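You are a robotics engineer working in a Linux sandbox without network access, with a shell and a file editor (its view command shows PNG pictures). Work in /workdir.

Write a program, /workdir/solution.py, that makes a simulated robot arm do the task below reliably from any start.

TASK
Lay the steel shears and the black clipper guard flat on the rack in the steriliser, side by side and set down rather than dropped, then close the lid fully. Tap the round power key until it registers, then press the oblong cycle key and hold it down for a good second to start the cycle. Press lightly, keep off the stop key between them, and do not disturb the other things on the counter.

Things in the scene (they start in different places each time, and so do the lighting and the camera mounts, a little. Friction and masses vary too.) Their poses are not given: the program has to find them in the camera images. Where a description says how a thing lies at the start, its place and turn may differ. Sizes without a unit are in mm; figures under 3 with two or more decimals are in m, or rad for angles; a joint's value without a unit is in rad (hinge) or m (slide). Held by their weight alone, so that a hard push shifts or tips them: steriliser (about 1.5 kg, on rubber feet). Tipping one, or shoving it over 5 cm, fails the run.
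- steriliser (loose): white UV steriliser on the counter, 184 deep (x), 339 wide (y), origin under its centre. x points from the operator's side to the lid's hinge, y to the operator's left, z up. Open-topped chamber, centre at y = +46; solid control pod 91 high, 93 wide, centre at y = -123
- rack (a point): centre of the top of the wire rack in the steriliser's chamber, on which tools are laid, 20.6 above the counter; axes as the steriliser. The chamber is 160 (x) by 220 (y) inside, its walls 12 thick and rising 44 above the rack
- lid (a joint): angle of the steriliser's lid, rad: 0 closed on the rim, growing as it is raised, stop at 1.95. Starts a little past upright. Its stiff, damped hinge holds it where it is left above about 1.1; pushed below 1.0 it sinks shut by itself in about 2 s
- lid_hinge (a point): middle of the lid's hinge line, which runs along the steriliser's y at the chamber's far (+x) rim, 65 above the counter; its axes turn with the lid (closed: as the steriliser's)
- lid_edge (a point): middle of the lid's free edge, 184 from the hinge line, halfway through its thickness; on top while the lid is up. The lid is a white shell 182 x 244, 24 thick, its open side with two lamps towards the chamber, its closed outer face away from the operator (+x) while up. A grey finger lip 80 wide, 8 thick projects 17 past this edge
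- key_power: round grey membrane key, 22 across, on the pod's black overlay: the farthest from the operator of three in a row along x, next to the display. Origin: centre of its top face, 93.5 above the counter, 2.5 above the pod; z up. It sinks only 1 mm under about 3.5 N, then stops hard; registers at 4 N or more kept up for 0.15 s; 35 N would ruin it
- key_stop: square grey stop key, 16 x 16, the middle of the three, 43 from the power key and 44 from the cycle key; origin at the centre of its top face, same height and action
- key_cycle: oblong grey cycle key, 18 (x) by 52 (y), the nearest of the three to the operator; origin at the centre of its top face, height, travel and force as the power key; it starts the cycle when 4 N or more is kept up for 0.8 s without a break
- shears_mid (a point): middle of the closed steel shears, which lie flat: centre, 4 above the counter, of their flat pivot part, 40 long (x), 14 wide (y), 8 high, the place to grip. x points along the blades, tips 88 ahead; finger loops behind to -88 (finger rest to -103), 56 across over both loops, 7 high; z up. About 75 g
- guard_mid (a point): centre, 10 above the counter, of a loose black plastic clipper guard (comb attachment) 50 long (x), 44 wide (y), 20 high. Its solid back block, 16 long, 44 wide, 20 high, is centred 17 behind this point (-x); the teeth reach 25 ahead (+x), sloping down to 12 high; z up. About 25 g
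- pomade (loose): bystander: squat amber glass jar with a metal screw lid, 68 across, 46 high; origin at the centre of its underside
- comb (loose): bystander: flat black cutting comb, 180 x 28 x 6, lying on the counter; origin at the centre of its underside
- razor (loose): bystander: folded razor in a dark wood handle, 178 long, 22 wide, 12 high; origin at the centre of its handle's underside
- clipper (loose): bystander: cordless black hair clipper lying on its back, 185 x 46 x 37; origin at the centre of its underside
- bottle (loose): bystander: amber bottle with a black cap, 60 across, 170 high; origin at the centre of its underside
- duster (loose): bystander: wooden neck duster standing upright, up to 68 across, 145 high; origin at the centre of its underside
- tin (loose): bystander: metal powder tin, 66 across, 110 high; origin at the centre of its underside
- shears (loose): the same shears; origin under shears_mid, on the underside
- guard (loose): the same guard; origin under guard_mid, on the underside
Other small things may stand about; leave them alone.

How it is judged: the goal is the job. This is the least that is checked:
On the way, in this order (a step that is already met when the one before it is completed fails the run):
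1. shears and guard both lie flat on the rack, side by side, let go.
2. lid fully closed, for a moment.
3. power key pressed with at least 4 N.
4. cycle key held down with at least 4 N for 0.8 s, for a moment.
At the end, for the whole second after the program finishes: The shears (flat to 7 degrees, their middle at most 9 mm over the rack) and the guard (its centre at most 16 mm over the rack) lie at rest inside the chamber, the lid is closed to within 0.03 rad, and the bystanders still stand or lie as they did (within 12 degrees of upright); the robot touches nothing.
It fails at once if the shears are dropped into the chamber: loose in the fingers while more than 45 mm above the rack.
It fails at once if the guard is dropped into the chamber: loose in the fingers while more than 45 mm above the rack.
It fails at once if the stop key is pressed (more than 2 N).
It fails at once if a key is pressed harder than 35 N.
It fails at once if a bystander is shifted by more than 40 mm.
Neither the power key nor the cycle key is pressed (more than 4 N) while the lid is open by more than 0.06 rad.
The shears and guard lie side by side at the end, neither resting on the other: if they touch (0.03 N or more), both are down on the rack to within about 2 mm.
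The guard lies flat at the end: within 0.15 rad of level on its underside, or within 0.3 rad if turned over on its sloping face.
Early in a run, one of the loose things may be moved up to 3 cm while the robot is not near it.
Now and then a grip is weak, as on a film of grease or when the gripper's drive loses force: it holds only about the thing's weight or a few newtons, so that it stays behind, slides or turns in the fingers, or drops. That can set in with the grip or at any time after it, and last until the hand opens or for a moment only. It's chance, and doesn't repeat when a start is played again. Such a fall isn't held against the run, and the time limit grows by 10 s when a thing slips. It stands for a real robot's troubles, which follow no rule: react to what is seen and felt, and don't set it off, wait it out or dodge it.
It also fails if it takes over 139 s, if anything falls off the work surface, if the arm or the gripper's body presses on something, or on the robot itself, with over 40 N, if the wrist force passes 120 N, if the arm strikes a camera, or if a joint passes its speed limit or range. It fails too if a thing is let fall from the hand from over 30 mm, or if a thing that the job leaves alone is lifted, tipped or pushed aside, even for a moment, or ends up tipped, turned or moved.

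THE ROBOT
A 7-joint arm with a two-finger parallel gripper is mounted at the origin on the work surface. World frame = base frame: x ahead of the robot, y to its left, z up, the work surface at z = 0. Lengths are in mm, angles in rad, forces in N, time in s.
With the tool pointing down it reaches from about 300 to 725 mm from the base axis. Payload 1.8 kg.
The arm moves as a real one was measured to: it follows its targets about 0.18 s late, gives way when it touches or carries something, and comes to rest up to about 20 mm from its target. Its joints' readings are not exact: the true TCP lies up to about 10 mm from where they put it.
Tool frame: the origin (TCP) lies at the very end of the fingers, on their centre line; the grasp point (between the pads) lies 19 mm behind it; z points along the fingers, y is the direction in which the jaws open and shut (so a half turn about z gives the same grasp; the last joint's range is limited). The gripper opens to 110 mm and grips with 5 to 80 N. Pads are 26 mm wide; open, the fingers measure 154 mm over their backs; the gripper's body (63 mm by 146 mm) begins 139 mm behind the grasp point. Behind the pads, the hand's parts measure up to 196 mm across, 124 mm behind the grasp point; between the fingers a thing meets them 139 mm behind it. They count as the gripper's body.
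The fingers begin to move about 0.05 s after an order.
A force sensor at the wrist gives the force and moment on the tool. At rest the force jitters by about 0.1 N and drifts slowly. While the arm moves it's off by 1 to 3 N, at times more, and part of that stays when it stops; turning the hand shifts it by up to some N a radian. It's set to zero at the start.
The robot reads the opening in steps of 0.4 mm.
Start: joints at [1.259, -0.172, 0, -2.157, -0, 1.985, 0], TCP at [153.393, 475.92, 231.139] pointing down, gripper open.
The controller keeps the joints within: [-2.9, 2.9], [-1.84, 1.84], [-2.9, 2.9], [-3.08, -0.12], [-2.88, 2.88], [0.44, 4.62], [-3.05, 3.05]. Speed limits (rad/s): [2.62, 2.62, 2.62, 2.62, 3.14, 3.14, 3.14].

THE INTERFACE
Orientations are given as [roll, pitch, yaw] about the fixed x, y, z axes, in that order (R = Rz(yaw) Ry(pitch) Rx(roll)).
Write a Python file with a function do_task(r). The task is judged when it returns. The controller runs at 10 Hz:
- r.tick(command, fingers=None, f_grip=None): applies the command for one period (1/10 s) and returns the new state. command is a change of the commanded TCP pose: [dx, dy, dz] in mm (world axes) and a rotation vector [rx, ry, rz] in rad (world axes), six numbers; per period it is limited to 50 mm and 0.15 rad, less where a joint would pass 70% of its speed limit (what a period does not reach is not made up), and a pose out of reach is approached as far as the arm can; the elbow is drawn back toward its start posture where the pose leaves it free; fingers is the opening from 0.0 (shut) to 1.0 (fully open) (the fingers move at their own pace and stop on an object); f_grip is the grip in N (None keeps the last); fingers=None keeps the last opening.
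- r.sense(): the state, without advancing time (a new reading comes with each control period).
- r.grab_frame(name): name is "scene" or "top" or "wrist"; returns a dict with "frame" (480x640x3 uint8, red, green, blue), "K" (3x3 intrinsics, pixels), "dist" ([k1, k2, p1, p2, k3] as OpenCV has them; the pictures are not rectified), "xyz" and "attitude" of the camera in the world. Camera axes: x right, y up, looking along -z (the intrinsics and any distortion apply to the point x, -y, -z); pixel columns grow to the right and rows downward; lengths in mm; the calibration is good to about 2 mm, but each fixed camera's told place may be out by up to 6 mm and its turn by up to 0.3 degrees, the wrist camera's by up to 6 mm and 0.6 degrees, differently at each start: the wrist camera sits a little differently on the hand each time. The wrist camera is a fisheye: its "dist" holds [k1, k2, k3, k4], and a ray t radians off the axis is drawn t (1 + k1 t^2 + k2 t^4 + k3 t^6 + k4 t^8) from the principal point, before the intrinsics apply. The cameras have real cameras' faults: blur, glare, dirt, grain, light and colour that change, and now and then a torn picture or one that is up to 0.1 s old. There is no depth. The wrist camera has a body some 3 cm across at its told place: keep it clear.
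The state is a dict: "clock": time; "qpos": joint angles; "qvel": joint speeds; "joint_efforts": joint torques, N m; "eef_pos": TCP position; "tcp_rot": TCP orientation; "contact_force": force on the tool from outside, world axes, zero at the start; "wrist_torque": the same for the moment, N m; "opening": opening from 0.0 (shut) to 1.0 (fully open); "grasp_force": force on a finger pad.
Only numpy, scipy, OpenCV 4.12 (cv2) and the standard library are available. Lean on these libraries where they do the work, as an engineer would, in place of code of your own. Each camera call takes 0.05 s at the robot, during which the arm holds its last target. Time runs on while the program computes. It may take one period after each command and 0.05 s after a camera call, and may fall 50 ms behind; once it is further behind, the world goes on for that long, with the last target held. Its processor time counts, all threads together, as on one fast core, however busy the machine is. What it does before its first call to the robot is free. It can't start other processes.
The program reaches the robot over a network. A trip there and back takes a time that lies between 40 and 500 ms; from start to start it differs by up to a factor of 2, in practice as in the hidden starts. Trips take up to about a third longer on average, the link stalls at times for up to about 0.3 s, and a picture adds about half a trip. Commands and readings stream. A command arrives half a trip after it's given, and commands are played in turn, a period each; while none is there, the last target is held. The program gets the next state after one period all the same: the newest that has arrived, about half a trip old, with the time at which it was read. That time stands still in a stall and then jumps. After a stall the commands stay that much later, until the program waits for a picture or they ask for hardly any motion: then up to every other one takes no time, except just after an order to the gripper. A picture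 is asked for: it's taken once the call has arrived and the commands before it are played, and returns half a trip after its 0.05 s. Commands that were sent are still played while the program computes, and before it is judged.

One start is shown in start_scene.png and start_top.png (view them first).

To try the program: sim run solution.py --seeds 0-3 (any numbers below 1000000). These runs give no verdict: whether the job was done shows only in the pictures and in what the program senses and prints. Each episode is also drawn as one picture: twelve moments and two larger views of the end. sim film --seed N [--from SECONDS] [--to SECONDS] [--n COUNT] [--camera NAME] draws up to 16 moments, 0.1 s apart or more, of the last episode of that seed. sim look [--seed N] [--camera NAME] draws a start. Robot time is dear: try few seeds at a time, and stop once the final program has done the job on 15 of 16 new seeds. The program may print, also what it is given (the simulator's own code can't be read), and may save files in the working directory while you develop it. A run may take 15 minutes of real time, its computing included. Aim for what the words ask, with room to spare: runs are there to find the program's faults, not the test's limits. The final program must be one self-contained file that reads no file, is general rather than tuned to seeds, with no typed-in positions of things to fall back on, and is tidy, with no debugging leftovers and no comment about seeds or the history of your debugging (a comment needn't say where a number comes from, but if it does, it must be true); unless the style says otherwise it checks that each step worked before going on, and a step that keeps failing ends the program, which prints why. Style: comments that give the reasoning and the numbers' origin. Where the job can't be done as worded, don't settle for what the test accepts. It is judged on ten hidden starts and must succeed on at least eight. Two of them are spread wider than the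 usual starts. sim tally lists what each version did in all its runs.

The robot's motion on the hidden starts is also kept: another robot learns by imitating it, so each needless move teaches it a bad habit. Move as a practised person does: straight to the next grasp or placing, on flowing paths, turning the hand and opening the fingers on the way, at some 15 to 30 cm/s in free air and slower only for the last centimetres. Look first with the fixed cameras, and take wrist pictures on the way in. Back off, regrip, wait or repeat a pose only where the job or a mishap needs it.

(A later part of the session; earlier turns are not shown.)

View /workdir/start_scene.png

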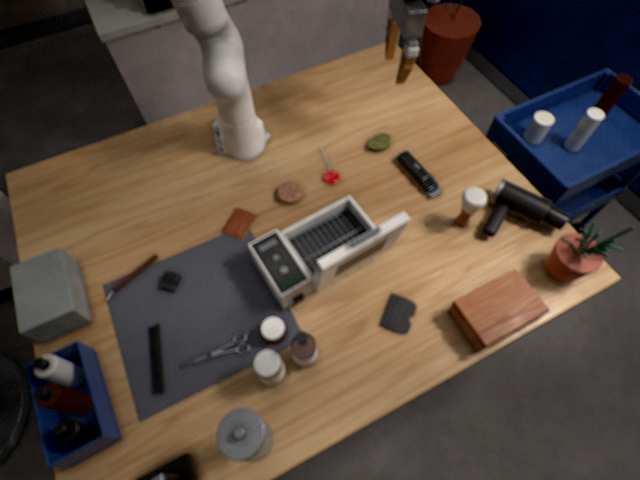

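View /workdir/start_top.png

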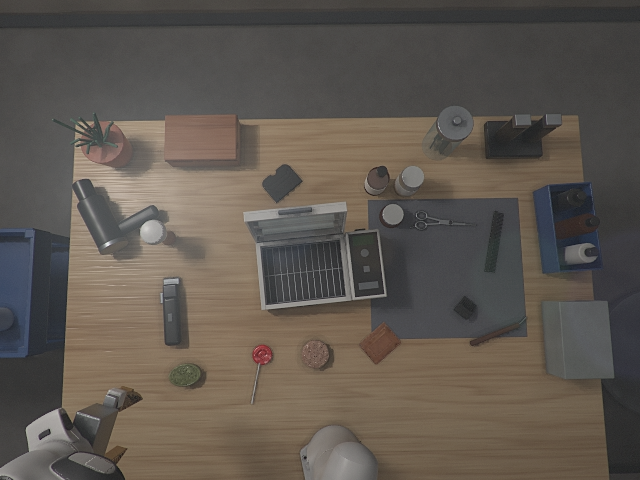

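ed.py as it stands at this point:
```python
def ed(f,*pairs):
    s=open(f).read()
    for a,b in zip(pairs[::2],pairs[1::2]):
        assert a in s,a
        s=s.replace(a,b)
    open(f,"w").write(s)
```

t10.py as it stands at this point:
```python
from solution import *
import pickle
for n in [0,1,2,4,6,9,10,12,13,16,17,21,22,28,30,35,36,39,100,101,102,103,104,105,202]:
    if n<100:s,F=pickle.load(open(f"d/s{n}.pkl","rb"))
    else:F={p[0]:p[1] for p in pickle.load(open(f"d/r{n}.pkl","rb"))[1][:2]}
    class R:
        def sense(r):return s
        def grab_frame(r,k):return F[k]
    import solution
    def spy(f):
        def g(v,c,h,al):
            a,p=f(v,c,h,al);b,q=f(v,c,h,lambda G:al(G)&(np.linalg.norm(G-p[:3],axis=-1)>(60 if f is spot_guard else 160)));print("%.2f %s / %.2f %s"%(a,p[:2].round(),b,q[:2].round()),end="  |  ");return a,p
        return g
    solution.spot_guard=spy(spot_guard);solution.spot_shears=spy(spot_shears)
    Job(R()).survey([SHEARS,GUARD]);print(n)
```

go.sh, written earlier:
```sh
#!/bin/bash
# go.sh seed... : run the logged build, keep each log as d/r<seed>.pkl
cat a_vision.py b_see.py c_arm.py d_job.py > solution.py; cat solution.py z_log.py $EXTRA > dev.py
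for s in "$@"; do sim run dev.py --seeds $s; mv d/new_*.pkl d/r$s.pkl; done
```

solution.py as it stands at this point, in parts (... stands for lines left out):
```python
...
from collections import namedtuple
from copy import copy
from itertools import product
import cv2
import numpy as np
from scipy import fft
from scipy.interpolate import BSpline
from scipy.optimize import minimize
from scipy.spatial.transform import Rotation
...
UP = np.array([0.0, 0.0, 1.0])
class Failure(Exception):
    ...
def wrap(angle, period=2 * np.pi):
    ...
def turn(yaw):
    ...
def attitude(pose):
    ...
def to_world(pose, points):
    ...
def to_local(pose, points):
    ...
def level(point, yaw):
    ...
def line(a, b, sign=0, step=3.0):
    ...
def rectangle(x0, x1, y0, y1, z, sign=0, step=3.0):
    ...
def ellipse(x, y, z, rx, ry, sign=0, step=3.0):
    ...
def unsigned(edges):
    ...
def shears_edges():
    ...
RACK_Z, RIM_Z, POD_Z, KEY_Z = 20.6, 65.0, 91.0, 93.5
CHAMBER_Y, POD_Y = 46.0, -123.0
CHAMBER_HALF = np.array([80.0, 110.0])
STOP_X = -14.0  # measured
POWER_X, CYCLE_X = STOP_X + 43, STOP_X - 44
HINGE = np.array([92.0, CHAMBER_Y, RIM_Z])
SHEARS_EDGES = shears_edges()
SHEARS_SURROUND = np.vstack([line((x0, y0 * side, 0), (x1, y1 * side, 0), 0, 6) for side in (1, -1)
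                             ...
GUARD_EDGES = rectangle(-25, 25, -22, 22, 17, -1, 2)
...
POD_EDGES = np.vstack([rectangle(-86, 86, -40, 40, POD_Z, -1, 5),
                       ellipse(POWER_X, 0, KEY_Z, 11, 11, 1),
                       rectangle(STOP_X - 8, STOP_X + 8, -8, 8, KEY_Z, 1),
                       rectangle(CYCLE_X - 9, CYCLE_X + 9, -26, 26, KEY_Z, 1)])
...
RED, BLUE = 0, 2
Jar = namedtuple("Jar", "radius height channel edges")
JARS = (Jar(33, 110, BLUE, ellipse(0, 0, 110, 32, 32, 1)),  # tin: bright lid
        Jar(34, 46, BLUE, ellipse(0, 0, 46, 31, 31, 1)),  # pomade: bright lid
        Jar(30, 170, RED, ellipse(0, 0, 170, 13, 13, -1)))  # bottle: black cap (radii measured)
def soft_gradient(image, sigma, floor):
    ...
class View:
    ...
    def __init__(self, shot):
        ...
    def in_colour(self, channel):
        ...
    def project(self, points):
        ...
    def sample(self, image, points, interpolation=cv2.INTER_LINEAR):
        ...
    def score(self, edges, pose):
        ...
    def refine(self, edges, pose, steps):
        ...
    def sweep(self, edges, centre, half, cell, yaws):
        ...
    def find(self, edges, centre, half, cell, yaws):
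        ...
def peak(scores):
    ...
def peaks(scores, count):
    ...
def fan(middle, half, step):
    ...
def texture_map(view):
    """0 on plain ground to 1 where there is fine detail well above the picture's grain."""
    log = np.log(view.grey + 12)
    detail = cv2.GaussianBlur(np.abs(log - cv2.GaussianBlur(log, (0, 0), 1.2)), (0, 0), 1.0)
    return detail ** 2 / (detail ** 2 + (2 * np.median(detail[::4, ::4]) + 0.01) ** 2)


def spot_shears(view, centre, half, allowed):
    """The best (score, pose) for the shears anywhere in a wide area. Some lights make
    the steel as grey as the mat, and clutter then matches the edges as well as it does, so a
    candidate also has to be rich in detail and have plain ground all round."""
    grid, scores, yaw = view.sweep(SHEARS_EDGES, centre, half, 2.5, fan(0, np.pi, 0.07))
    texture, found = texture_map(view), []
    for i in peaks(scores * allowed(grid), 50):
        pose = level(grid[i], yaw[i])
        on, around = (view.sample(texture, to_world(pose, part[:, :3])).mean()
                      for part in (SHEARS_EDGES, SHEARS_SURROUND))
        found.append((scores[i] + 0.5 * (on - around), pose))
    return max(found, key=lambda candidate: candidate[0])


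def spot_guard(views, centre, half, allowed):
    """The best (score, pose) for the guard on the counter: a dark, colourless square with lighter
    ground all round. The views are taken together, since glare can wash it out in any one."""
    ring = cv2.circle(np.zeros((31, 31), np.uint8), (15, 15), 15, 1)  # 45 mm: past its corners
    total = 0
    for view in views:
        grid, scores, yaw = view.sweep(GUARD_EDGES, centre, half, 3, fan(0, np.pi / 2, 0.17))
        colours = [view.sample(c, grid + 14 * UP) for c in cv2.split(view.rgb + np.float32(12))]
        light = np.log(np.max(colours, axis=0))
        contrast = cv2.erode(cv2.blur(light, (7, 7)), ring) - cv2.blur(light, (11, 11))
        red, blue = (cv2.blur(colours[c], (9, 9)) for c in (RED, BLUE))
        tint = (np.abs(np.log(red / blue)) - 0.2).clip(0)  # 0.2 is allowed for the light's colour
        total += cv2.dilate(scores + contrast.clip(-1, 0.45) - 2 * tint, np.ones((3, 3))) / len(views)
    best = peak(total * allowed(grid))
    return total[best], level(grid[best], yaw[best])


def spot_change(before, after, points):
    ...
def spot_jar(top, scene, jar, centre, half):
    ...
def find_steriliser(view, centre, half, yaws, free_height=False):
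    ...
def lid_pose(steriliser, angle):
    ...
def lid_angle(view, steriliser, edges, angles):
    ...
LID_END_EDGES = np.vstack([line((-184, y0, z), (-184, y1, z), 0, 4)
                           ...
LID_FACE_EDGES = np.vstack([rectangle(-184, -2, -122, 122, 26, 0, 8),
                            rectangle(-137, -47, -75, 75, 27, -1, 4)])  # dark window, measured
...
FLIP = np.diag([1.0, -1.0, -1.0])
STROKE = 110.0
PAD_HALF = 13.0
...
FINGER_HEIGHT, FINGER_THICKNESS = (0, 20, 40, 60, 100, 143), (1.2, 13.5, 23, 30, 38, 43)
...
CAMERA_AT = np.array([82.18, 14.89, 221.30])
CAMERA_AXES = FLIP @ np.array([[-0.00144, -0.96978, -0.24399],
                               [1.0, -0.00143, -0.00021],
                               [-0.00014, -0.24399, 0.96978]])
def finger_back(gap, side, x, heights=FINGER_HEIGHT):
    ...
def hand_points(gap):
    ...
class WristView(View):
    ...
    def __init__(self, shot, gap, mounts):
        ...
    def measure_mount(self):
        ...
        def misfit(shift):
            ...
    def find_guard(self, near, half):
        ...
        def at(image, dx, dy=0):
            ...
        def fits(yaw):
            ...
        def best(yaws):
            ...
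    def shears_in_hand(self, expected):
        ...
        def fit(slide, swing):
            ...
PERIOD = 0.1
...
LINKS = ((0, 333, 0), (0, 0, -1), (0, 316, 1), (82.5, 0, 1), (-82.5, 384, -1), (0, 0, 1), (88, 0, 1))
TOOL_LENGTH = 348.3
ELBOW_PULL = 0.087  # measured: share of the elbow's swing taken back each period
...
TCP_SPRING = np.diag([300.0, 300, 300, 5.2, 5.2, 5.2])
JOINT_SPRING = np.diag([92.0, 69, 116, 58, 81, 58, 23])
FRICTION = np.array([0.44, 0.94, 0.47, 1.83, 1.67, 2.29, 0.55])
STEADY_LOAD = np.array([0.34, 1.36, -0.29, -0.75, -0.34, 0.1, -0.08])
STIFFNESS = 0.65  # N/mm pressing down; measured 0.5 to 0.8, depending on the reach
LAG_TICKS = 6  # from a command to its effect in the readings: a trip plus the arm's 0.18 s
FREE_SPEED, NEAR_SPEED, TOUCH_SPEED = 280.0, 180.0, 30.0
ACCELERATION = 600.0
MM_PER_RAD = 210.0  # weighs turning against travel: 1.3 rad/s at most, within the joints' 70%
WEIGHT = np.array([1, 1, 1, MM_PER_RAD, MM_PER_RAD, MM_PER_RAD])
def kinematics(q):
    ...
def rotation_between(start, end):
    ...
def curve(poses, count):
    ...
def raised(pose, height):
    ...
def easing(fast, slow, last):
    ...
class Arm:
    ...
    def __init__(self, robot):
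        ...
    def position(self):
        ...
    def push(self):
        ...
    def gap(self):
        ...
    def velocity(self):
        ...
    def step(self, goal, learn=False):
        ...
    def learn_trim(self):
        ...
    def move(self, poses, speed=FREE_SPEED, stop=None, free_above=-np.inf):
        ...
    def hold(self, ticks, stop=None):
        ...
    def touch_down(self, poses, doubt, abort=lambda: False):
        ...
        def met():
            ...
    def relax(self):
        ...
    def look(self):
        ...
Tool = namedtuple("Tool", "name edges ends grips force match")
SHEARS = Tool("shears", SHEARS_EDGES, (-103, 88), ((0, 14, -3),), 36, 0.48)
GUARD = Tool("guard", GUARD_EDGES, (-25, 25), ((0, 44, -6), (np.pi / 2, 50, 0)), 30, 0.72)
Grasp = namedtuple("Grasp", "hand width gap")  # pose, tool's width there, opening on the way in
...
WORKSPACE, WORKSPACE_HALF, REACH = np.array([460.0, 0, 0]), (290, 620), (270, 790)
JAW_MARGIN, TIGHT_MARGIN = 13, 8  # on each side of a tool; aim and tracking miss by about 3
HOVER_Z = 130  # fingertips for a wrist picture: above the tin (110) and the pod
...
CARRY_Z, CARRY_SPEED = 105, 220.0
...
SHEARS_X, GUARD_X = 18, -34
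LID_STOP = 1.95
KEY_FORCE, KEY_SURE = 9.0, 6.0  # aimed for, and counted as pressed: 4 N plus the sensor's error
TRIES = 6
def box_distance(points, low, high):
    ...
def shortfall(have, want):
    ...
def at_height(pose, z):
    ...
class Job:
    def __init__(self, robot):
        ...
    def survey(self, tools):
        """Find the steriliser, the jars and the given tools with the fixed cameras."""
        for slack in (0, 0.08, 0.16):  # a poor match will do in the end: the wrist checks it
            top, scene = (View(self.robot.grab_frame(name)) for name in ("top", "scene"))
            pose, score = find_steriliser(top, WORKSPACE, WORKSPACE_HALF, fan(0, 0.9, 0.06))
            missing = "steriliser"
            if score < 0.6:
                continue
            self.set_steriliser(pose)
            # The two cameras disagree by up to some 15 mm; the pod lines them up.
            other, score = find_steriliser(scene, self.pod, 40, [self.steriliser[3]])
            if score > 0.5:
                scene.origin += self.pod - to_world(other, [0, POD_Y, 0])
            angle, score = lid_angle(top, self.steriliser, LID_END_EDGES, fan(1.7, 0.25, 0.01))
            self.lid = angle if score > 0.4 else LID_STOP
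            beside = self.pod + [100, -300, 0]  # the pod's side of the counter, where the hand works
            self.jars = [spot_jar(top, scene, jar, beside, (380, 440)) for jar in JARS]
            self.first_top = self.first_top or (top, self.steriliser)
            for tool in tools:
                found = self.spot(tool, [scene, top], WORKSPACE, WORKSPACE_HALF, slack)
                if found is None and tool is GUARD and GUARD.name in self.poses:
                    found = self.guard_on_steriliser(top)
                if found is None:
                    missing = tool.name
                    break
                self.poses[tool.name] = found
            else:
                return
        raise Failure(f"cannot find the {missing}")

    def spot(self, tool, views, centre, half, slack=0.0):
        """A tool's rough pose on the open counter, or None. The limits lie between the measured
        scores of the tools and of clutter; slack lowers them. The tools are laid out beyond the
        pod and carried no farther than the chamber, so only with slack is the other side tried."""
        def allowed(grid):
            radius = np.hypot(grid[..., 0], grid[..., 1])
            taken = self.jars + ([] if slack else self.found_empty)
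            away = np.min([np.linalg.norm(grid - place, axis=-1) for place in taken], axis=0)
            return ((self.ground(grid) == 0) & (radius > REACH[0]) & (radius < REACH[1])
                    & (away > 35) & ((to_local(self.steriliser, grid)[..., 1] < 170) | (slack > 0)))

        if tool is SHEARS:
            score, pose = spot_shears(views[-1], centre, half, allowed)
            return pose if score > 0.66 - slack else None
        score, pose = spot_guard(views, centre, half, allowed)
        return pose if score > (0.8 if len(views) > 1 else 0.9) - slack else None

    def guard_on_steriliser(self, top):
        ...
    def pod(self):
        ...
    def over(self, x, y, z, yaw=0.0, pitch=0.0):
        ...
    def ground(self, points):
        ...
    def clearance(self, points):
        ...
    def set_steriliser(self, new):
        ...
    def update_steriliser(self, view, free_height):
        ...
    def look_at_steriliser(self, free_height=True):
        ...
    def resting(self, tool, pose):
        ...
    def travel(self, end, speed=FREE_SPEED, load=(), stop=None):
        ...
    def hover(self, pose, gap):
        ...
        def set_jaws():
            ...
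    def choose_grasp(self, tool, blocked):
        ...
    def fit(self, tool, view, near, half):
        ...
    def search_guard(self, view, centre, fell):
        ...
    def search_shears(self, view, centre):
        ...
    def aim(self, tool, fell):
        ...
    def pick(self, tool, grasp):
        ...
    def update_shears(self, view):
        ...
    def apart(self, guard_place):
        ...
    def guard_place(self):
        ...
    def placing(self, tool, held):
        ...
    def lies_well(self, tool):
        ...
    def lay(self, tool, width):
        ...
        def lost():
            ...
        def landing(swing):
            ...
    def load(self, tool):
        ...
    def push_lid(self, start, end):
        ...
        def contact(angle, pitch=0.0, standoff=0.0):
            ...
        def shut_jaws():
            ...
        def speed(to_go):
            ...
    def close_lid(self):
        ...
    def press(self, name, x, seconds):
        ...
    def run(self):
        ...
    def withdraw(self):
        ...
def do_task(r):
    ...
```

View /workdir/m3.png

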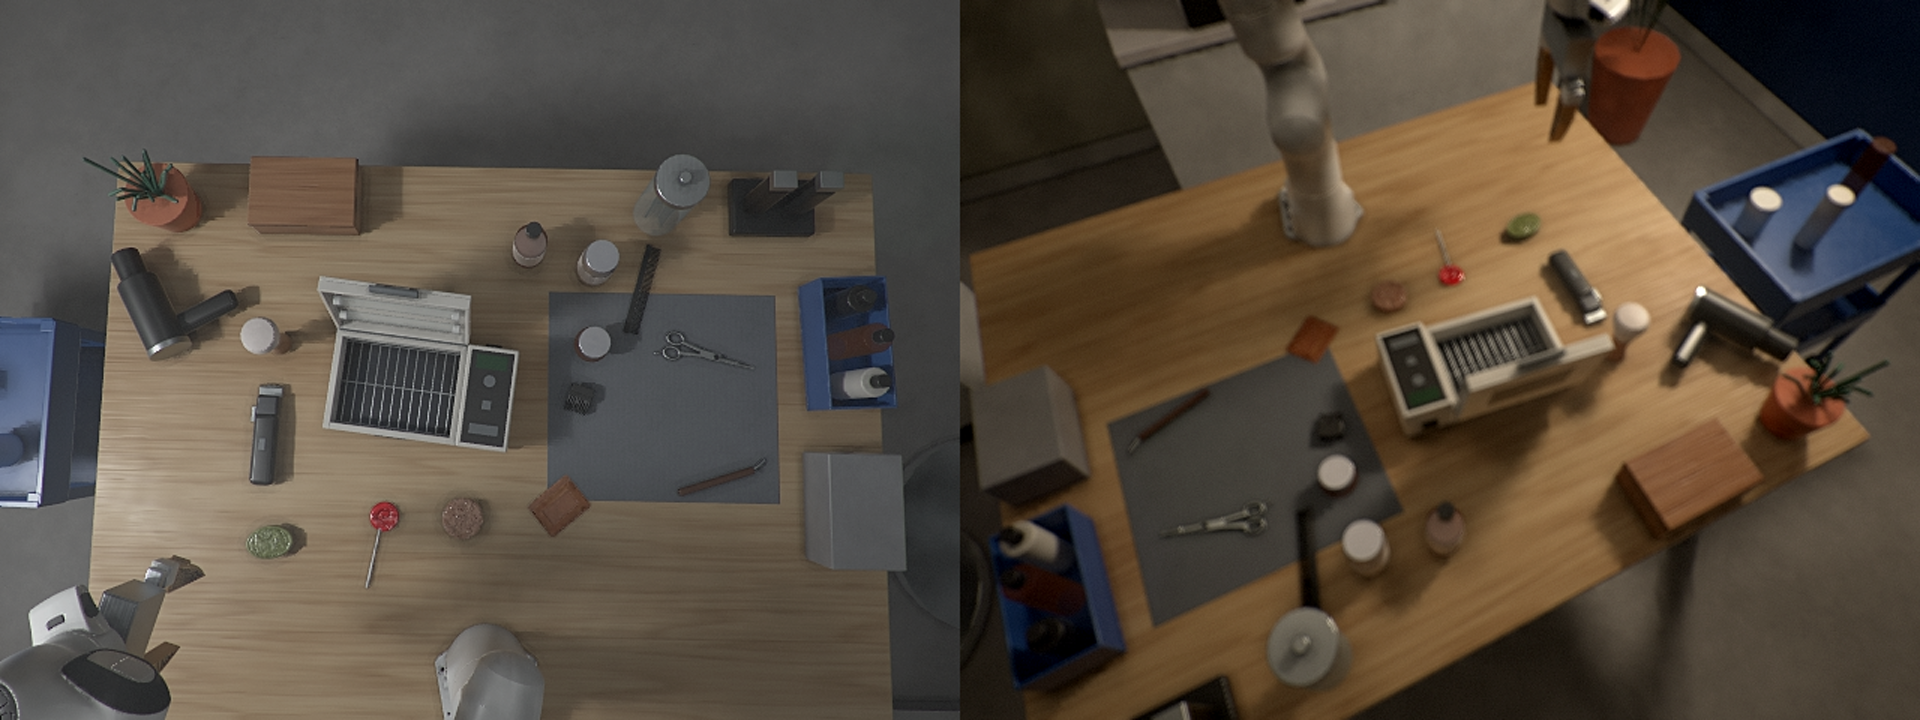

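```bash
cd /workdir && ls d | tr '\n' ' '; cat > t11.py <<'E'
from solution import *
import pickle,solution,glob,re
def terms(views,centre,half,allowed):
    ring = cv2.circle(np.zeros((31, 31), np.uint8), (15, 15), 15, 1)
    T=[];total=0
    for view in views:
        grid, scores, yaw = view.sweep(GUARD_EDGES, centre, half, 3, fan(0, np.pi / 2, 0.17))
        colours = [view.sample(c, grid + 14 * UP) for c in cv2.split(view.rgb + np.float32(12))]
        light = np.log(np.max(colours, axis=0))
        contrast = cv2.erode(cv2.blur(light, (7, 7)), ring) - cv2.blur(light, (11, 11))
        red, blue = (cv2.blur(colours[c], (9, 9)) for c in (RED, BLUE))
        tint = (np.abs(np.log(red / blue)) - 0.2).clip(0)
        tex=cv2.blur(view.sample(texture_map(view),grid+14*UP),(9,9))
        dark=np.median(light)-cv2.blur(light,(11,11))
        T+=[cv2.dilate(scores,np.ones((3,3))),contrast,np.log(red/blue),tex,dark]
        total += cv2.dilate(scores + contrast.clip(-1, 0.45) - 2 * tint, np.ones((3, 3))) / len(views)
    for i in peaks(total*allowed(grid),3):
        print("  %.2f"%total[i],grid[i][:2].round()," ".join("%5.2f"%t[i] for t in T))
    raise StopIteration
solution.spot_guard=terms
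s=pickle.load(open("d/s0.pkl","rb"))[0]
for n in [0,1,2,4,6,9,10,12,13,16,17,21,22,28,30,35,36,39,100,101,102,103,104,105,202,312]:
    if n<100:_,F=pickle.load(open(f"d/s{n}.pkl","rb"))
    else:F={p[0]:p[1] for p in pickle.load(open(f"d/r{n}.pkl","rb"))[1][:2]}
    class R:
        def sense(r):return s
        def grab_frame(r,k):return F[k]
    print(n)
    try:Job(R()).survey([GUARD])
    except StopIteration:pass
E
python3 t11.py
```

```text
G.pkl arm.npy p2.pkl r100.pkl r101.pkl r102.pkl r103.pkl r104.pkl r105.pkl r12.pkl r13.pkl r17.pkl r2.pkl r202.pkl r21.pkl r28.pkl r312.pkl r39.pkl r4.pkl r6.pkl rx21.pkl rx39.pkl rx6.pkl ry21.pkl ry39.pkl s0.pkl s1.pkl s10.pkl s12.pkl s13.pkl s16.pkl s17.pkl s2.pkl s21.pkl s22.pkl s28.pkl s30.pkl s35.pkl s36.pkl s39.pkl s4.pkl s6.pkl s9.pkl 0
  1.05 [ 514. -483.]  0.62  0.28  0.04  0.61  0.90  0.81  0.37 -0.01  0.89  0.82
  1.05 [ 514. -486.]  0.62  0.34  0.03  0.60  0.90  0.81  0.35 -0.02  0.88  0.82
  0.71 [ 673. -294.]  0.71 -0.00 -0.02  0.35  0.66  0.52  0.13 -0.05  0.31  0.53
1
  1.25 [ 493. -141.]  0.89  0.62  0.03  0.55  1.19  0.78  0.33 -0.05  0.74  0.57
  1.25 [ 493. -144.]  0.89  0.60  0.03  0.51  1.17  0.78  0.33 -0.05  0.68  0.56
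  0.78 [ 571. -198.]  0.70  0.20 -0.03  0.42  0.73  0.62  0.01 -0.10  0.11  0.38
2
  1.11 [ 520. -297.]  0.87  0.50  0.06  0.56  1.19  0.66  0.26  0.04  0.74  0.68
  1.11 [ 520. -294.]  0.87  0.44  0.07  0.57  1.20  0.66  0.22  0.04  0.76  0.68
  0.70 [ 700. -249.]  0.65  0.22  0.13  0.68  1.20  0.51 -0.02  0.11  0.70  0.73
4
  1.26 [ 643. -267.]  0.90  0.65  0.18  0.80  1.62  0.83  0.36  0.02  0.83  0.99
  1.26 [ 643. -264.]  0.90  0.59  0.17  0.74  1.54  0.83  0.35  0.02  0.77  0.97
  0.64 [ 694. -351.]  0.74 -0.02  0.16  0.72  1.41  0.57 -0.03  0.13  0.80  0.89
6
  1.36 [ 418. -264.]  0.91  0.79  0.15  0.80  1.38  0.90  0.57 -0.01  0.82  0.92
  1.36 [ 418. -258.]  0.91  0.65  0.13  0.75  1.31  0.90  0.50  0.00  0.75  0.88
  1.36 [ 418. -261.]  0.91  0.73  0.14  0.77  1.35  0.90  0.54  0.00  0.79  0.90
9
  1.24 [ 346. -348.]  0.79  0.64  0.13  0.74  1.31  0.82  0.39  0.04  0.73  0.73
  1.24 [ 346. -351.]  0.79  0.60  0.12  0.71  1.28  0.82  0.43  0.03  0.71  0.73
  0.70 [ 628. -240.]  0.73  0.06  0.04  0.33  0.78  0.61 -0.02 -0.02  0.30  0.44
10
  1.34 [ 592. -381.]  0.88  0.75  0.08  0.73  1.44  0.89  0.64  0.00  0.75  1.05
  0.74 [ 673. -129.]  0.81  0.28 -0.03  0.39  0.81  0.49 -0.12 -0.07  0.16  0.56
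  0.74 [ 673. -132.]  0.81  0.29 -0.04  0.41  0.82  0.49 -0.10 -0.07  0.16  0.57
12
  1.37 [ 496. -123.]  0.91  0.55  0.07  0.69  0.92  0.94  0.54  0.03  0.74  0.75
  1.37 [ 496. -126.]  0.91  0.61  0.07  0.73  0.99  0.94  0.59  0.03  0.78  0.77
  1.37 [ 496. -129.]  0.91  0.66  0.06  0.77  1.04  0.94  0.60  0.02  0.81  0.78
13
  1.30 [ 502. -378.]  0.92  0.91  0.08  0.71  1.36  0.79  0.41 -0.00  0.54  0.72
  1.30 [ 502. -381.]  0.92  0.96  0.08  0.75  1.42  0.79  0.47  0.00  0.59  0.74
  0.86 [736. 150.]  0.60  0.65  0.09  0.36  0.85  0.48  0.21 -0.01  0.36  0.50
16
  1.17 [ 457. -129.]  0.75  0.37  0.03  0.35  0.72  0.75  0.48  0.02  0.69  0.72
  1.17 [ 457. -126.]  0.75  0.36  0.04  0.34  0.71  0.75  0.47  0.02  0.69  0.71
  0.55 [ 670. -135.]  0.51  0.05 -0.01  0.08  0.18  0.52  0.01 -0.02  0.26  0.32
17
  1.06 [ 346. -321.]  0.89  0.78  0.07  0.65  1.27  0.65  0.12 -0.00  0.40  0.42
  1.06 [ 346. -318.]  0.89  0.70  0.07  0.61  1.22  0.65  0.12 -0.00  0.36  0.41
  0.84 [ 577. -132.]  0.78  0.43  0.02  0.66  1.47  0.54 -0.09  0.01  0.90  0.61
21
  1.37 [ 451. -513.]  0.91  0.60  0.00  0.47  1.11  0.92  0.64  0.01  0.71  0.98
  0.75 [ 685. -195.]  0.56  0.15  0.02  0.52  0.63  0.66  0.16  0.00  0.42  0.55
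  0.60 [ 394. -606.]  0.47  0.38  0.14  0.44  0.69  0.33 -0.03  0.08  0.23  0.21
22
  1.23 [ 445. -147.]  0.90  0.45  0.06  0.59  1.21  0.82  0.29  0.02  0.64  0.73
  1.23 [ 445. -150.]  0.90  0.43  0.06  0.59  1.23  0.82  0.29  0.02  0.62  0.73
  0.55 [ 604. -195.]  0.69 -0.22 -0.05  0.35  0.82  0.54  0.04 -0.03  0.51  0.37
28
  1.27 [ 574. -279.]  0.85  0.61  0.03  0.70  1.09  0.87  0.42  0.01  0.74  0.71
  1.27 [ 574. -276.]  0.86  0.53  0.04  0.67  1.05  0.87  0.37  0.02  0.71  0.70
  1.27 [ 574. -273.]  0.86  0.41  0.04  0.63  0.99  0.87  0.31  0.02  0.68  0.68
30
  1.23 [ 625. -282.]  0.84  0.34  0.07  0.52  1.04  0.86  0.34 -0.00  0.79  0.86
  1.23 [ 622. -285.]  0.84  0.41  0.07  0.62  1.16  0.86  0.37 -0.01  0.85  0.90
  1.23 [ 622. -282.]  0.84  0.33  0.08  0.56  1.08  0.86  0.35 -0.01  0.82  0.88
35
  1.32 [ 373. -333.]  0.89  0.66  0.09  0.71  1.20  0.85  0.40  0.01  0.68  0.79
  1.32 [ 373. -330.]  0.89  0.54  0.09  0.69  1.14  0.85  0.38  0.01  0.63  0.77
  0.78 [ 673. -333.]  0.70  0.16  0.03  0.65  1.39  0.61  0.12 -0.00  0.73  0.93
36
  1.19 [ 352. -264.]  0.87  0.62  0.09  0.64  1.23  0.80  0.26  0.01  0.86  0.69
  1.19 [ 352. -267.]  0.87  0.61  0.09  0.62  1.21  0.80  0.30  0.01  0.85  0.69
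  1.19 [ 352. -261.]  0.87  0.57  0.09  0.67  1.27  0.80  0.21  0.00  0.86  0.70
39
  1.01 [ 508. -216.]  0.78  0.38  0.05  0.59  0.96  0.61  0.22 -0.13  0.43  0.40
  1.01 [ 508. -219.]  0.78  0.23  0.05  0.59  0.95  0.61  0.22 -0.13  0.44  0.41
  0.73 [ 628. -237.]  0.74 -0.10  0.02  0.36  0.77  0.59  0.11 -0.12  0.36  0.45
100
  1.17 [ 427. -252.]  0.83  0.58  0.07  0.73  1.18  0.80  0.25  0.00  0.59  0.70
  1.17 [ 427. -249.]  0.83  0.57  0.08  0.73  1.15  0.80  0.24  0.01  0.56  0.68
  1.17 [ 427. -255.]  0.83  0.55  0.06  0.72  1.20  0.80  0.23 -0.01  0.62  0.72
101
  1.33 [ 481. -120.]  0.92  0.84 -0.09  0.71  1.24  0.87  0.45  0.02  0.80  0.74
  1.33 [ 481. -117.]  0.92  0.75 -0.08  0.69  1.19  0.87  0.43  0.02  0.79  0.73
  0.90 [ 667. -258.]  0.73 -0.02 -0.15  0.26  0.74  0.72  0.14 -0.02  0.31  0.59
102
  0.99 [ 547. -249.]  0.87  0.37  0.39  0.39  1.06  0.70  0.31  0.00  0.61  0.77
  0.43 [ 484. -129.]  0.52 -0.09  0.25  0.25  0.87  0.51 -0.01 -0.04  0.15  0.64
  0.41 [ 388. -603.]  0.37  0.37  0.41  0.49  0.77  0.50 -0.01  0.03  0.11  0.33
103
  1.09 [ 529. -327.]  0.80  0.67  0.12  0.87  1.87  0.65  0.26  0.01  0.94  1.09
  1.09 [ 529. -324.]  0.80  0.65  0.13  0.87  1.89  0.65  0.24  0.01  0.94  1.09
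  0.60 [ 637. -285.]  0.65  0.07  0.13  0.75  1.57  0.49 -0.01  0.01  0.79  1.02
104
  1.36 [ 625. -294.]  0.92  1.35  0.03  0.85  1.89  0.90  0.65  0.02  0.75  1.01
  1.36 [ 625. -291.]  0.92  1.29  0.03  0.86  1.87  0.90  0.63  0.02  0.77  1.01
  0.67 [ 382. -603.]  0.50  0.42  0.21  0.54  0.73  0.52 -0.02  0.04  0.18  0.27
105
  0.88 [ 478. -492.]  0.38  0.02  0.03  0.13  0.56  0.90  0.45  0.01  0.61  0.92
  0.76 [ 388. -603.]  0.52  0.32  0.16  0.45  0.65  0.58 -0.03  0.04  0.15  0.28
  0.71 [ 661. -237.]  0.72 -0.07 -0.06  0.42  0.96  0.63  0.11 -0.04  0.38  0.60
202
  0.90 [ 343. -318.]  0.76  0.39  0.07  0.74  1.26  0.49  0.14  0.01  0.66  0.67
  0.90 [ 343. -315.]  0.76  0.39  0.07  0.74  1.26  0.49  0.08  0.01  0.68  0.66
  0.60 [ 391. -615.]  0.51  0.30  0.09  0.42  0.64  0.41 -0.04  0.06  0.20  0.21
312
  0.74 [ 673. -138.]  0.68  0.19  0.16  0.22  0.57  0.58  0.02 -0.05  0.19  0.37
  0.57 [ 490. -177.]  0.68 -0.02  0.28  0.44  0.80  0.53  0.02 -0.02  0.66  0.52
  0.54 [ 580. -138.]  0.66 -0.01  0.16  0.29  0.70  0.46 -0.03 -0.06  0.15  0.36
```

```bash
cd /workdir && cat > t12.py <<'E'
from solution import *
import pickle,solution
D=[]
def terms(views,centre,half,allowed):
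    ring = cv2.circle(np.zeros((31, 31), np.uint8), (15, 15), 15, 1)
    T=[];total=0
    for view in views:
        grid, scores, yaw = view.sweep(GUARD_EDGES, centre, half, 3, fan(0, np.pi / 2, 0.17))
        colours = [view.sample(c, grid + 14 * UP) for c in cv2.split(view.rgb + np.float32(12))]
        light = np.log(np.max(colours, axis=0))
        mid=cv2.blur(light, (11, 11))
        contrast = cv2.erode(cv2.blur(light, (7, 7)), ring) - mid
        b=cv2.blur(light,(5,5));st=np.sort([np.roll(b,(round(15*np.sin(a)),round(15*np.cos(a))),(0,1)) for a in np.arange(16)*np.pi/8],0)
        red, blue = (cv2.blur(colours[c], (9, 9)) for c in (RED, BLUE))
        tint = (np.abs(np.log(red / blue)) - 0.2).clip(0)
        tex=cv2.blur(view.sample(texture_map(view),grid+14*UP),(9,9))
        T.append(dict(s=scores,c=contrast,q=st[:6]-mid,t=np.log(red/blue),tex=tex,dark=np.median(light)-mid))
        total += cv2.dilate(scores + contrast.clip(-1, 0.45) - 2 * tint, np.ones((3, 3))) / len(views)
    al=allowed(grid)
    true=grid[peak(total*al)] if n!=312 else np.array([490,-170,0])
    D.append((n,grid,al,true,T))
    raise StopIteration
solution.spot_guard=terms
s=pickle.load(open("d/s0.pkl","rb"))[0]
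for n in [0,1,2,4,6,9,10,12,13,16,17,21,22,28,30,35,36,39,100,101,102,103,104,105,202,312]:
    if n<100:_,F=pickle.load(open(f"d/s{n}.pkl","rb"))
    else:F={p[0]:p[1] for p in pickle.load(open(f"d/r{n}.pkl","rb"))[1][:2]}
    class R:
        def sense(r):return s
        def grab_frame(r,k):return F[k]
    try:Job(R()).survey([GUARD])
    except StopIteration:pass
def ev(name,f):
    out=[]
    for n,grid,al,true,T in D:
        tot=sum(cv2.dilate(f(t).astype(np.float32),np.ones((3,3))) for t in T)/2*al
        d=np.linalg.norm(grid-true,axis=-1)
        out.append((tot[d<30].max(),tot[d>60].max(),n))
    o=np.array(out);m=o[:,0]-o[:,1];i=np.argsort(m)[:4]
    print(name,"true min %.2f %.2f false max %.2f %.2f"%(*np.sort(o[:,0])[:2],*np.sort(o[:,1])[-2:]),"margin mean %.2f"%m.mean(),[(int(o[k,2]),round(m[k],2)) for k in i])
ti=lambda t,a=.2:2*(abs(t['t'])-a).clip(0)
ev("now",lambda t:t['s']+t['c'].clip(-1,.45)-ti(t))
for k in (0,2,3,4,5):
  for w in (0,.3,.6):
    ev(f"q{k} tex{w}",lambda t:t['s']+t['q'][k].clip(-1,.45)-ti(t,.3)+w*t['tex'].clip(0,.6))
for w in (.3,.6):ev(f"c tex{w}",lambda t:t['s']+t['c'].clip(-1,.45)-ti(t,.3)+w*t['tex'].clip(0,.6))
E
python3 t12.py | sed 's/np.float64//g'; python3 -c "
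import pickle,cv2,numpy as np
T,P=pickle.load(open('d/r312.pkl','rb'))
a=P[0][1]['frame'][180:300,330:450]; b=P[1][1]['frame'][240:360,190:310]
cv2.imwrite('m3.png',cv2.resize(np.hstack([a,b])[...,::-1]*1.6,None,fx=6,fy=6,interpolation=cv2.INTER_CUBIC))"
```

View /workdir/m3.png

```text
now true min 0.57 0.88 false max 0.86 0.90 margin mean 0.46 [(312, (-0.17)), (105, (0.13)), (17, (0.22)), (39, (0.28))]
q0 tex0 true min 0.68 0.89 false max 1.00 1.01 margin mean 0.42 [(312, (-0.1)), (105, (0.08)), (17, (0.18)), (39, (0.23))]
q0 tex0.3 true min 0.84 1.00 false max 1.08 1.10 margin mean 0.47 [(312, (-0.0)), (105, (0.12)), (17, (0.18)), (39, (0.28))]
q0 tex0.6 true min 1.01 1.11 false max 1.21 1.22 margin mean 0.51 [(312, (0.1)), (105, (0.1)), (17, (0.15)), (202, (0.33))]
q2 tex0 true min 0.70 0.90 false max 1.04 1.08 margin mean 0.25 [(312, (-0.16)), (105, (-0.09)), (39, (0.01)), (17, (0.08))]
q2 tex0.3 true min 0.87 1.01 false max 1.22 1.22 margin mean 0.26 [(312, (-0.1)), (105, (-0.09)), (39, (0.01)), (17, (0.1))]
q2 tex0.6 true min 1.04 1.12 false max 1.40 1.40 margin mean 0.26 [(312, (-0.09)), (105, (-0.09)), (39, (0.01)), (17, (0.08))]
q3 tex0 true min 0.73 0.90 false max 1.06 1.08 margin mean 0.23 [(312, (-0.15)), (105, (-0.09)), (39, (0.01)), (17, (0.06))]
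q3 tex0.3 true min 0.91 1.01 false max 1.23 1.24 margin mean 0.24 [(312, (-0.11)), (105, (-0.09)), (39, (0.01)), (17, (0.05))]
q3 tex0.6 true min 1.08 1.12 false max 1.41 1.42 margin mean 0.24 [(105, (-0.13)), (312, (-0.11)), (39, (0.01)), (17, (0.03))]
q4 tex0 true min 0.84 0.91 false max 1.09 1.09 margin mean 0.21 [(105, (-0.12)), (312, (-0.07)), (39, (0.01)), (202, (0.03))]
q4 tex0.3 true min 1.01 1.02 false max 1.25 1.27 margin mean 0.22 [(105, (-0.12)), (312, (-0.09)), (39, (0.01)), (202, (0.03))]
q4 tex0.6 true min 1.13 1.17 false max 1.43 1.45 margin mean 0.22 [(105, (-0.16)), (312, (-0.1)), (39, (0.01)), (17, (0.03))]
q5 tex0 true min 0.92 0.93 false max 1.09 1.10 margin mean 0.21 [(105, (-0.11)), (312, (-0.02)), (39, (0.01)), (202, (0.04))]
q5 tex0.3 true min 1.03 1.10 false max 1.26 1.28 margin mean 0.22 [(105, (-0.11)), (312, (-0.01)), (39, (0.01)), (202, (0.04))]
q5 tex0.6 true min 1.14 1.28 false max 1.44 1.46 margin mean 0.22 [(105, (-0.15)), (312, (-0.01)), (39, (0.01)), (17, (0.04))]
c tex0.3 true min 0.82 0.99 false max 0.98 1.02 margin mean 0.51 [(312, (0.02)), (105, (0.13)), (17, (0.19)), (39, (0.31))]
c tex0.6 true min 0.98 1.10 false max 1.14 1.20 margin mean 0.55 [(105, (0.1)), (312, (0.12)), (17, (0.17)), (39, (0.38))]
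[ WARN:0@0.036] global loadsave.cpp:1063 imwrite_ Unsupported depth image for selected encoder is fallbacked to CV_8U.
```

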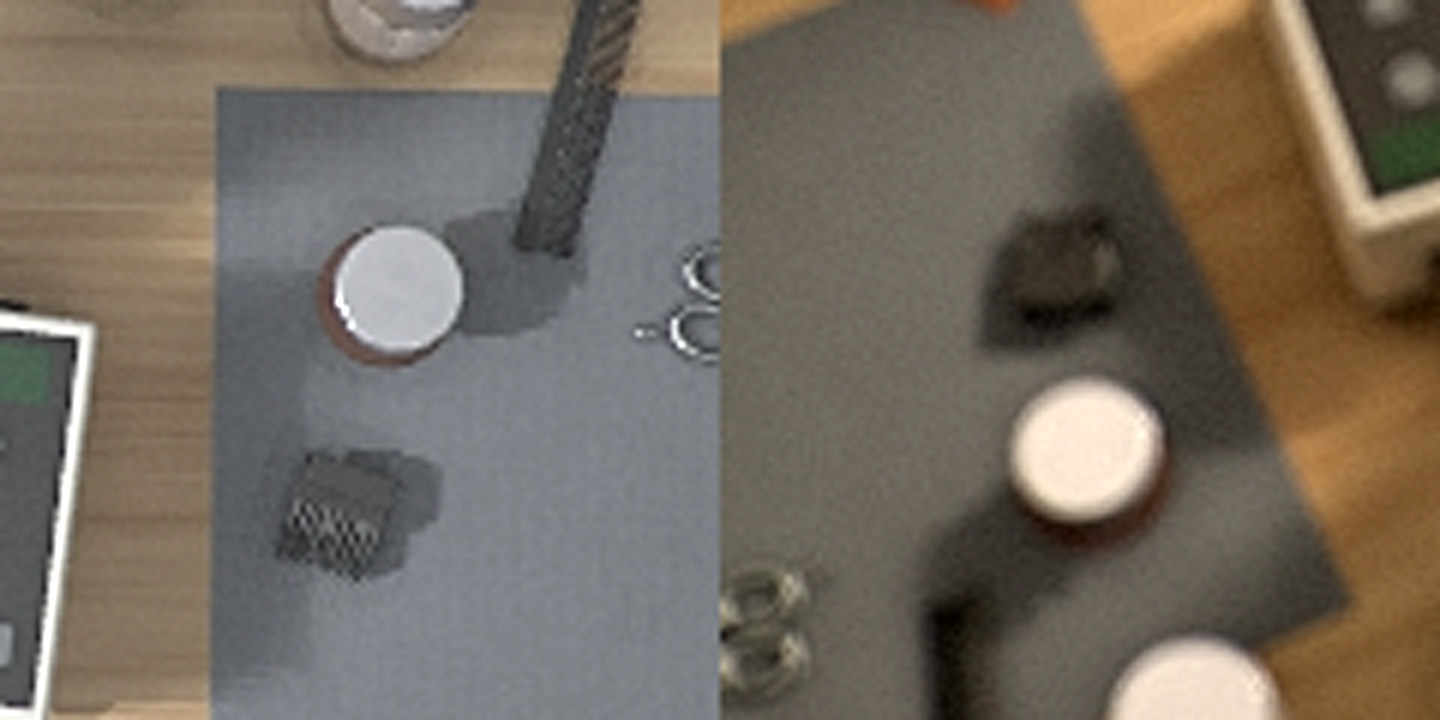

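```bash
cd /workdir && grep -l "def spot_guard" [a-d]_*.py; cat > e.py <<'E'
from ed import ed
import glob
f=[x for x in sorted(glob.glob('[a-d]_*.py')) if 'def spot_guard' in open(x).read()][0]
ed(f,'''def spot_shears(view, centre, half, allowed):
    """The best (score, pose) for the shears anywhere in a wide area. Some lights make
    the steel as grey as the mat, and clutter then matches the edges as well as it does, so a
    candidate also has to be rich in detail and have plain ground all round."""''',
'''def spot_shears(view, centre, half, likelihood):
    """The best (score, pose) for the shears in a wide area, weighted by likelihood(places). Some
    lights make the steel as grey as the mat, and clutter then matches the edges as well as it
    does, so a candidate also has to be rich in detail and have plain ground all round."""''',
'''    texture, found = texture_map(view), []
    for i in peaks(scores * allowed(grid), 50):''','''    texture, weight, found = texture_map(view), likelihood(grid), []
    for i in peaks(scores * weight, 50):''',
'found.append((scores[i] + 0.5 * (on - around), pose))','found.append((weight[i] * (scores[i] + 0.5 * (on - around)), pose))',
'def spot_guard(views, centre, half, allowed):','def spot_guard(views, centre, half, likelihood):',
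'''        total += cv2.dilate(scores + contrast.clip(-1, 0.45) - 2 * tint, np.ones((3, 3))) / len(views)
    best = peak(total * allowed(grid))
''','''        scores += contrast.clip(-1, 0.45) - 2 * tint
        if len(views) > 1:  # from afar it is all detail (0.6 is usual, measured); a shadow is plain
            detail = cv2.blur(view.sample(texture_map(view), grid + 14 * UP), (9, 9))
            scores -= 0.6 * (0.6 - detail).clip(0)
        total += cv2.dilate(scores, np.ones((3, 3))) / len(views)
    total *= likelihood(grid)
    best = peak(total)
''')
ed('d_job.py','for slack in (0, 0.08, 0.16):','for slack in (0, 0.15, 0.4):',
'''        pod and carried no farther than the chamber, so only with slack is the other side tried."""
        def allowed(grid):
            radius = np.hypot(grid[..., 0], grid[..., 1])
            taken = self.jars + ([] if slack else self.found_empty)
            away = np.min([np.linalg.norm(grid - place, axis=-1) for place in taken], axis=0)
            return ((self.ground(grid) == 0) & (radius > REACH[0]) & (radius < REACH[1])
                    & (away > 35) & ((to_local(self.steriliser, grid)[..., 1] < 170) | (slack > 0)))
''','''        pod and carried no farther than the chamber, so the other side counts for less. So does a
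        place each time it is found empty, which gives the next best its turn."""
        def likelihood(grid):
            def count_near(places):
                return sum(np.linalg.norm(grid - place, axis=-1) < 35 for place in places)

            radius = np.hypot(grid[..., 0], grid[..., 1])
            possible = ((self.ground(grid) == 0) & (radius > REACH[0]) & (radius < REACH[1])
                        & (count_near(self.jars) == 0))
            other_side = to_local(self.steriliser, grid)[..., 1] > 170
            return possible * 0.6 ** (other_side + count_near(self.found_empty))
''','spot_shears(views[-1], centre, half, allowed)','spot_shears(views[-1], centre, half, likelihood)',
'spot_guard(views, centre, half, allowed)','spot_guard(views, centre, half, likelihood)')
E
python3 e.py; ./go.sh; sed -i 's/105,202\]/105,202,312]/; s/al(G)&(/al(G)*(/' t10.py; python3 t10.py; grep -n "allowed" solution.py; awk 'length>104' solution.py
```

```text
b_see.py
1.12 [ 538. -342.] / 0.62 [215. 208.]  |  1.05 [ 514. -486.] / 0.71 [ 673. -294.]  |  0
1.03 [ 572. -292.] / 0.58 [188. 218.]  |  1.25 [ 493. -144.] / 0.78 [ 568. -198.]  |  1
0.99 [ 592. -398.] / 0.57 [215. 208.]  |  1.11 [ 520. -297.] / 0.70 [ 700. -252.]  |  2
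0.92 [ 485. -352.] / 0.57 [210. 208.]  |  1.26 [ 643. -267.] / 0.64 [ 694. -354.]  |  4
1.04 [ 422. -380.] / 0.55 [642. -32.]  |  1.36 [ 418. -264.] / 0.65 [ 670. -192.]  |  6
0.85 [ 465. -318.] / 0.47 [215. 208.]  |  1.24 [ 346. -351.] / 0.70 [ 628. -243.]  |  9
1.03 [ 305. -300.] / 0.53 [605. 115.]  |  1.34 [ 592. -381.] / 0.74 [ 673. -135.]  |  10
1.07 [ 645. -305.] / 0.54 [192. 212.]  |  1.37 [ 496. -129.] / 0.81 [ 676. -153.]  |  12
0.87 [ 560. -145.] / 0.50 [398.  98.]  |  1.30 [ 502. -381.] / 0.86 [736. 147.]  |  13
0.87 [ 548. -385.] / 0.56 [188. 205.]  |  1.17 [ 457. -129.] / 0.55 [ 670. -135.]  |  16
0.85 [ 482. -382.] / 0.57 [ 470. -190.]  |  1.06 [ 346. -321.] / 0.84 [ 577. -132.]  |  17
0.83 [ 582. -200.] / 0.59 [200. 215.]  |  1.37 [ 451. -513.] / 0.75 [ 685. -195.]  |  21
1.15 [ 578. -285.] / 0.53 [192. 208.]  |  1.23 [ 445. -150.] / 0.55 [ 601. -195.]  |  22
1.01 [ 455. -120.] / 0.60 [190. 212.]  |  1.27 [ 574. -279.] / 0.77 [ 664. -225.]  |  28
1.04 [ 530. -288.] / 0.59 [ 505. -128.]  |  1.23 [ 622. -285.] / 0.64 [ 598. -219.]  |  30
0.98 [ 518. -410.] / 0.55 [ 558. -125.]  |  1.32 [ 373. -333.] / 0.78 [ 673. -333.]  |  35
0.77 [ 512. -348.] / 0.53 [188. 215.]  |  1.19 [ 352. -267.] / 0.79 [ 625. -282.]  |  36
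1.07 [ 495. -322.] / 0.60 [210. 205.]  |  1.01 [ 508. -219.] / 0.73 [ 628. -237.]  |  39
1.06 [ 545. -365.] / 0.55 [192. 200.]  |  1.17 [ 427. -255.] / 0.73 [ 676. -258.]  |  100
1.09 [ 572. -362.] / 0.58 [195. 208.]  |  1.33 [ 481. -120.] / 0.90 [ 667. -258.]  |  101
0.99 [ 508. -405.] / 0.58 [585. -95.]  |  0.99 [ 547. -249.] / 0.43 [ 484. -129.]  |  102
1.06 [ 432. -302.] / 0.61 [ 550. -172.]  |  1.09 [ 529. -327.] / 0.60 [ 637. -285.]  |  103
1.04 [ 345. -248.] / 0.59 [205. 208.]  |  1.36 [ 625. -294.] / 0.67 [ 376. -609.]  |  104
0.74 [ 445. -148.] / 0.58 [200. 218.]  |  0.88 [ 478. -492.] / 0.76 [ 388. -603.]  |  105
0.78 [ 598. -390.] / 0.50 [648. 155.]  |  0.90 [ 343. -318.] / 0.60 [ 391. -615.]  |  202
1.05 [ 575. -420.] / 0.55 [200. 215.]  |  0.74 [ 673. -138.] / 0.57 [ 490. -177.]  |  1.05 [ 575. -420.] / 0.55 [200. 215.]  |  0.74 [ 673. -138.] / 0.57 [ 490. -177.]  |  312
257:def spot_shears(view, centre, half, allowed):
263:    for i in peaks(scores * allowed(grid), 50):
271:def spot_guard(views, centre, half, allowed):
282:        tint = (np.abs(np.log(red / blue)) - 0.2).clip(0)  # 0.2 is allowed for the light's colour
284:    best = peak(total * allowed(grid))
735:        def allowed(grid):
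743:            score, pose = spot_shears(views[-1], centre, half, allowed)
745:        score, pose = spot_guard(views, centre, half, allowed)
Traceback (most recent call last):
  File "/workdir/e.py", line 4, in <module>
    ed(f,'''def spot_shears(view, centre, half, allowed):
    ~~^^^^^^^^^^^^^^^^^^^^^^^^^^^^^^^^^^^^^^^^^^^^^^^^^^^
  File "/workdir/ed.py", line 4, in ed
    assert a in s,a
           ^^^^^^
AssertionError: def spot_shears(view, centre, half, allowed):
    """The best (score, pose) for the shears anywhere in a wide area. Some lights make
    the steel as grey as the mat, and clutter then matches the edges as well as it does, so a
    candidate also has to be rich in detail and have plain ground all round."""
```

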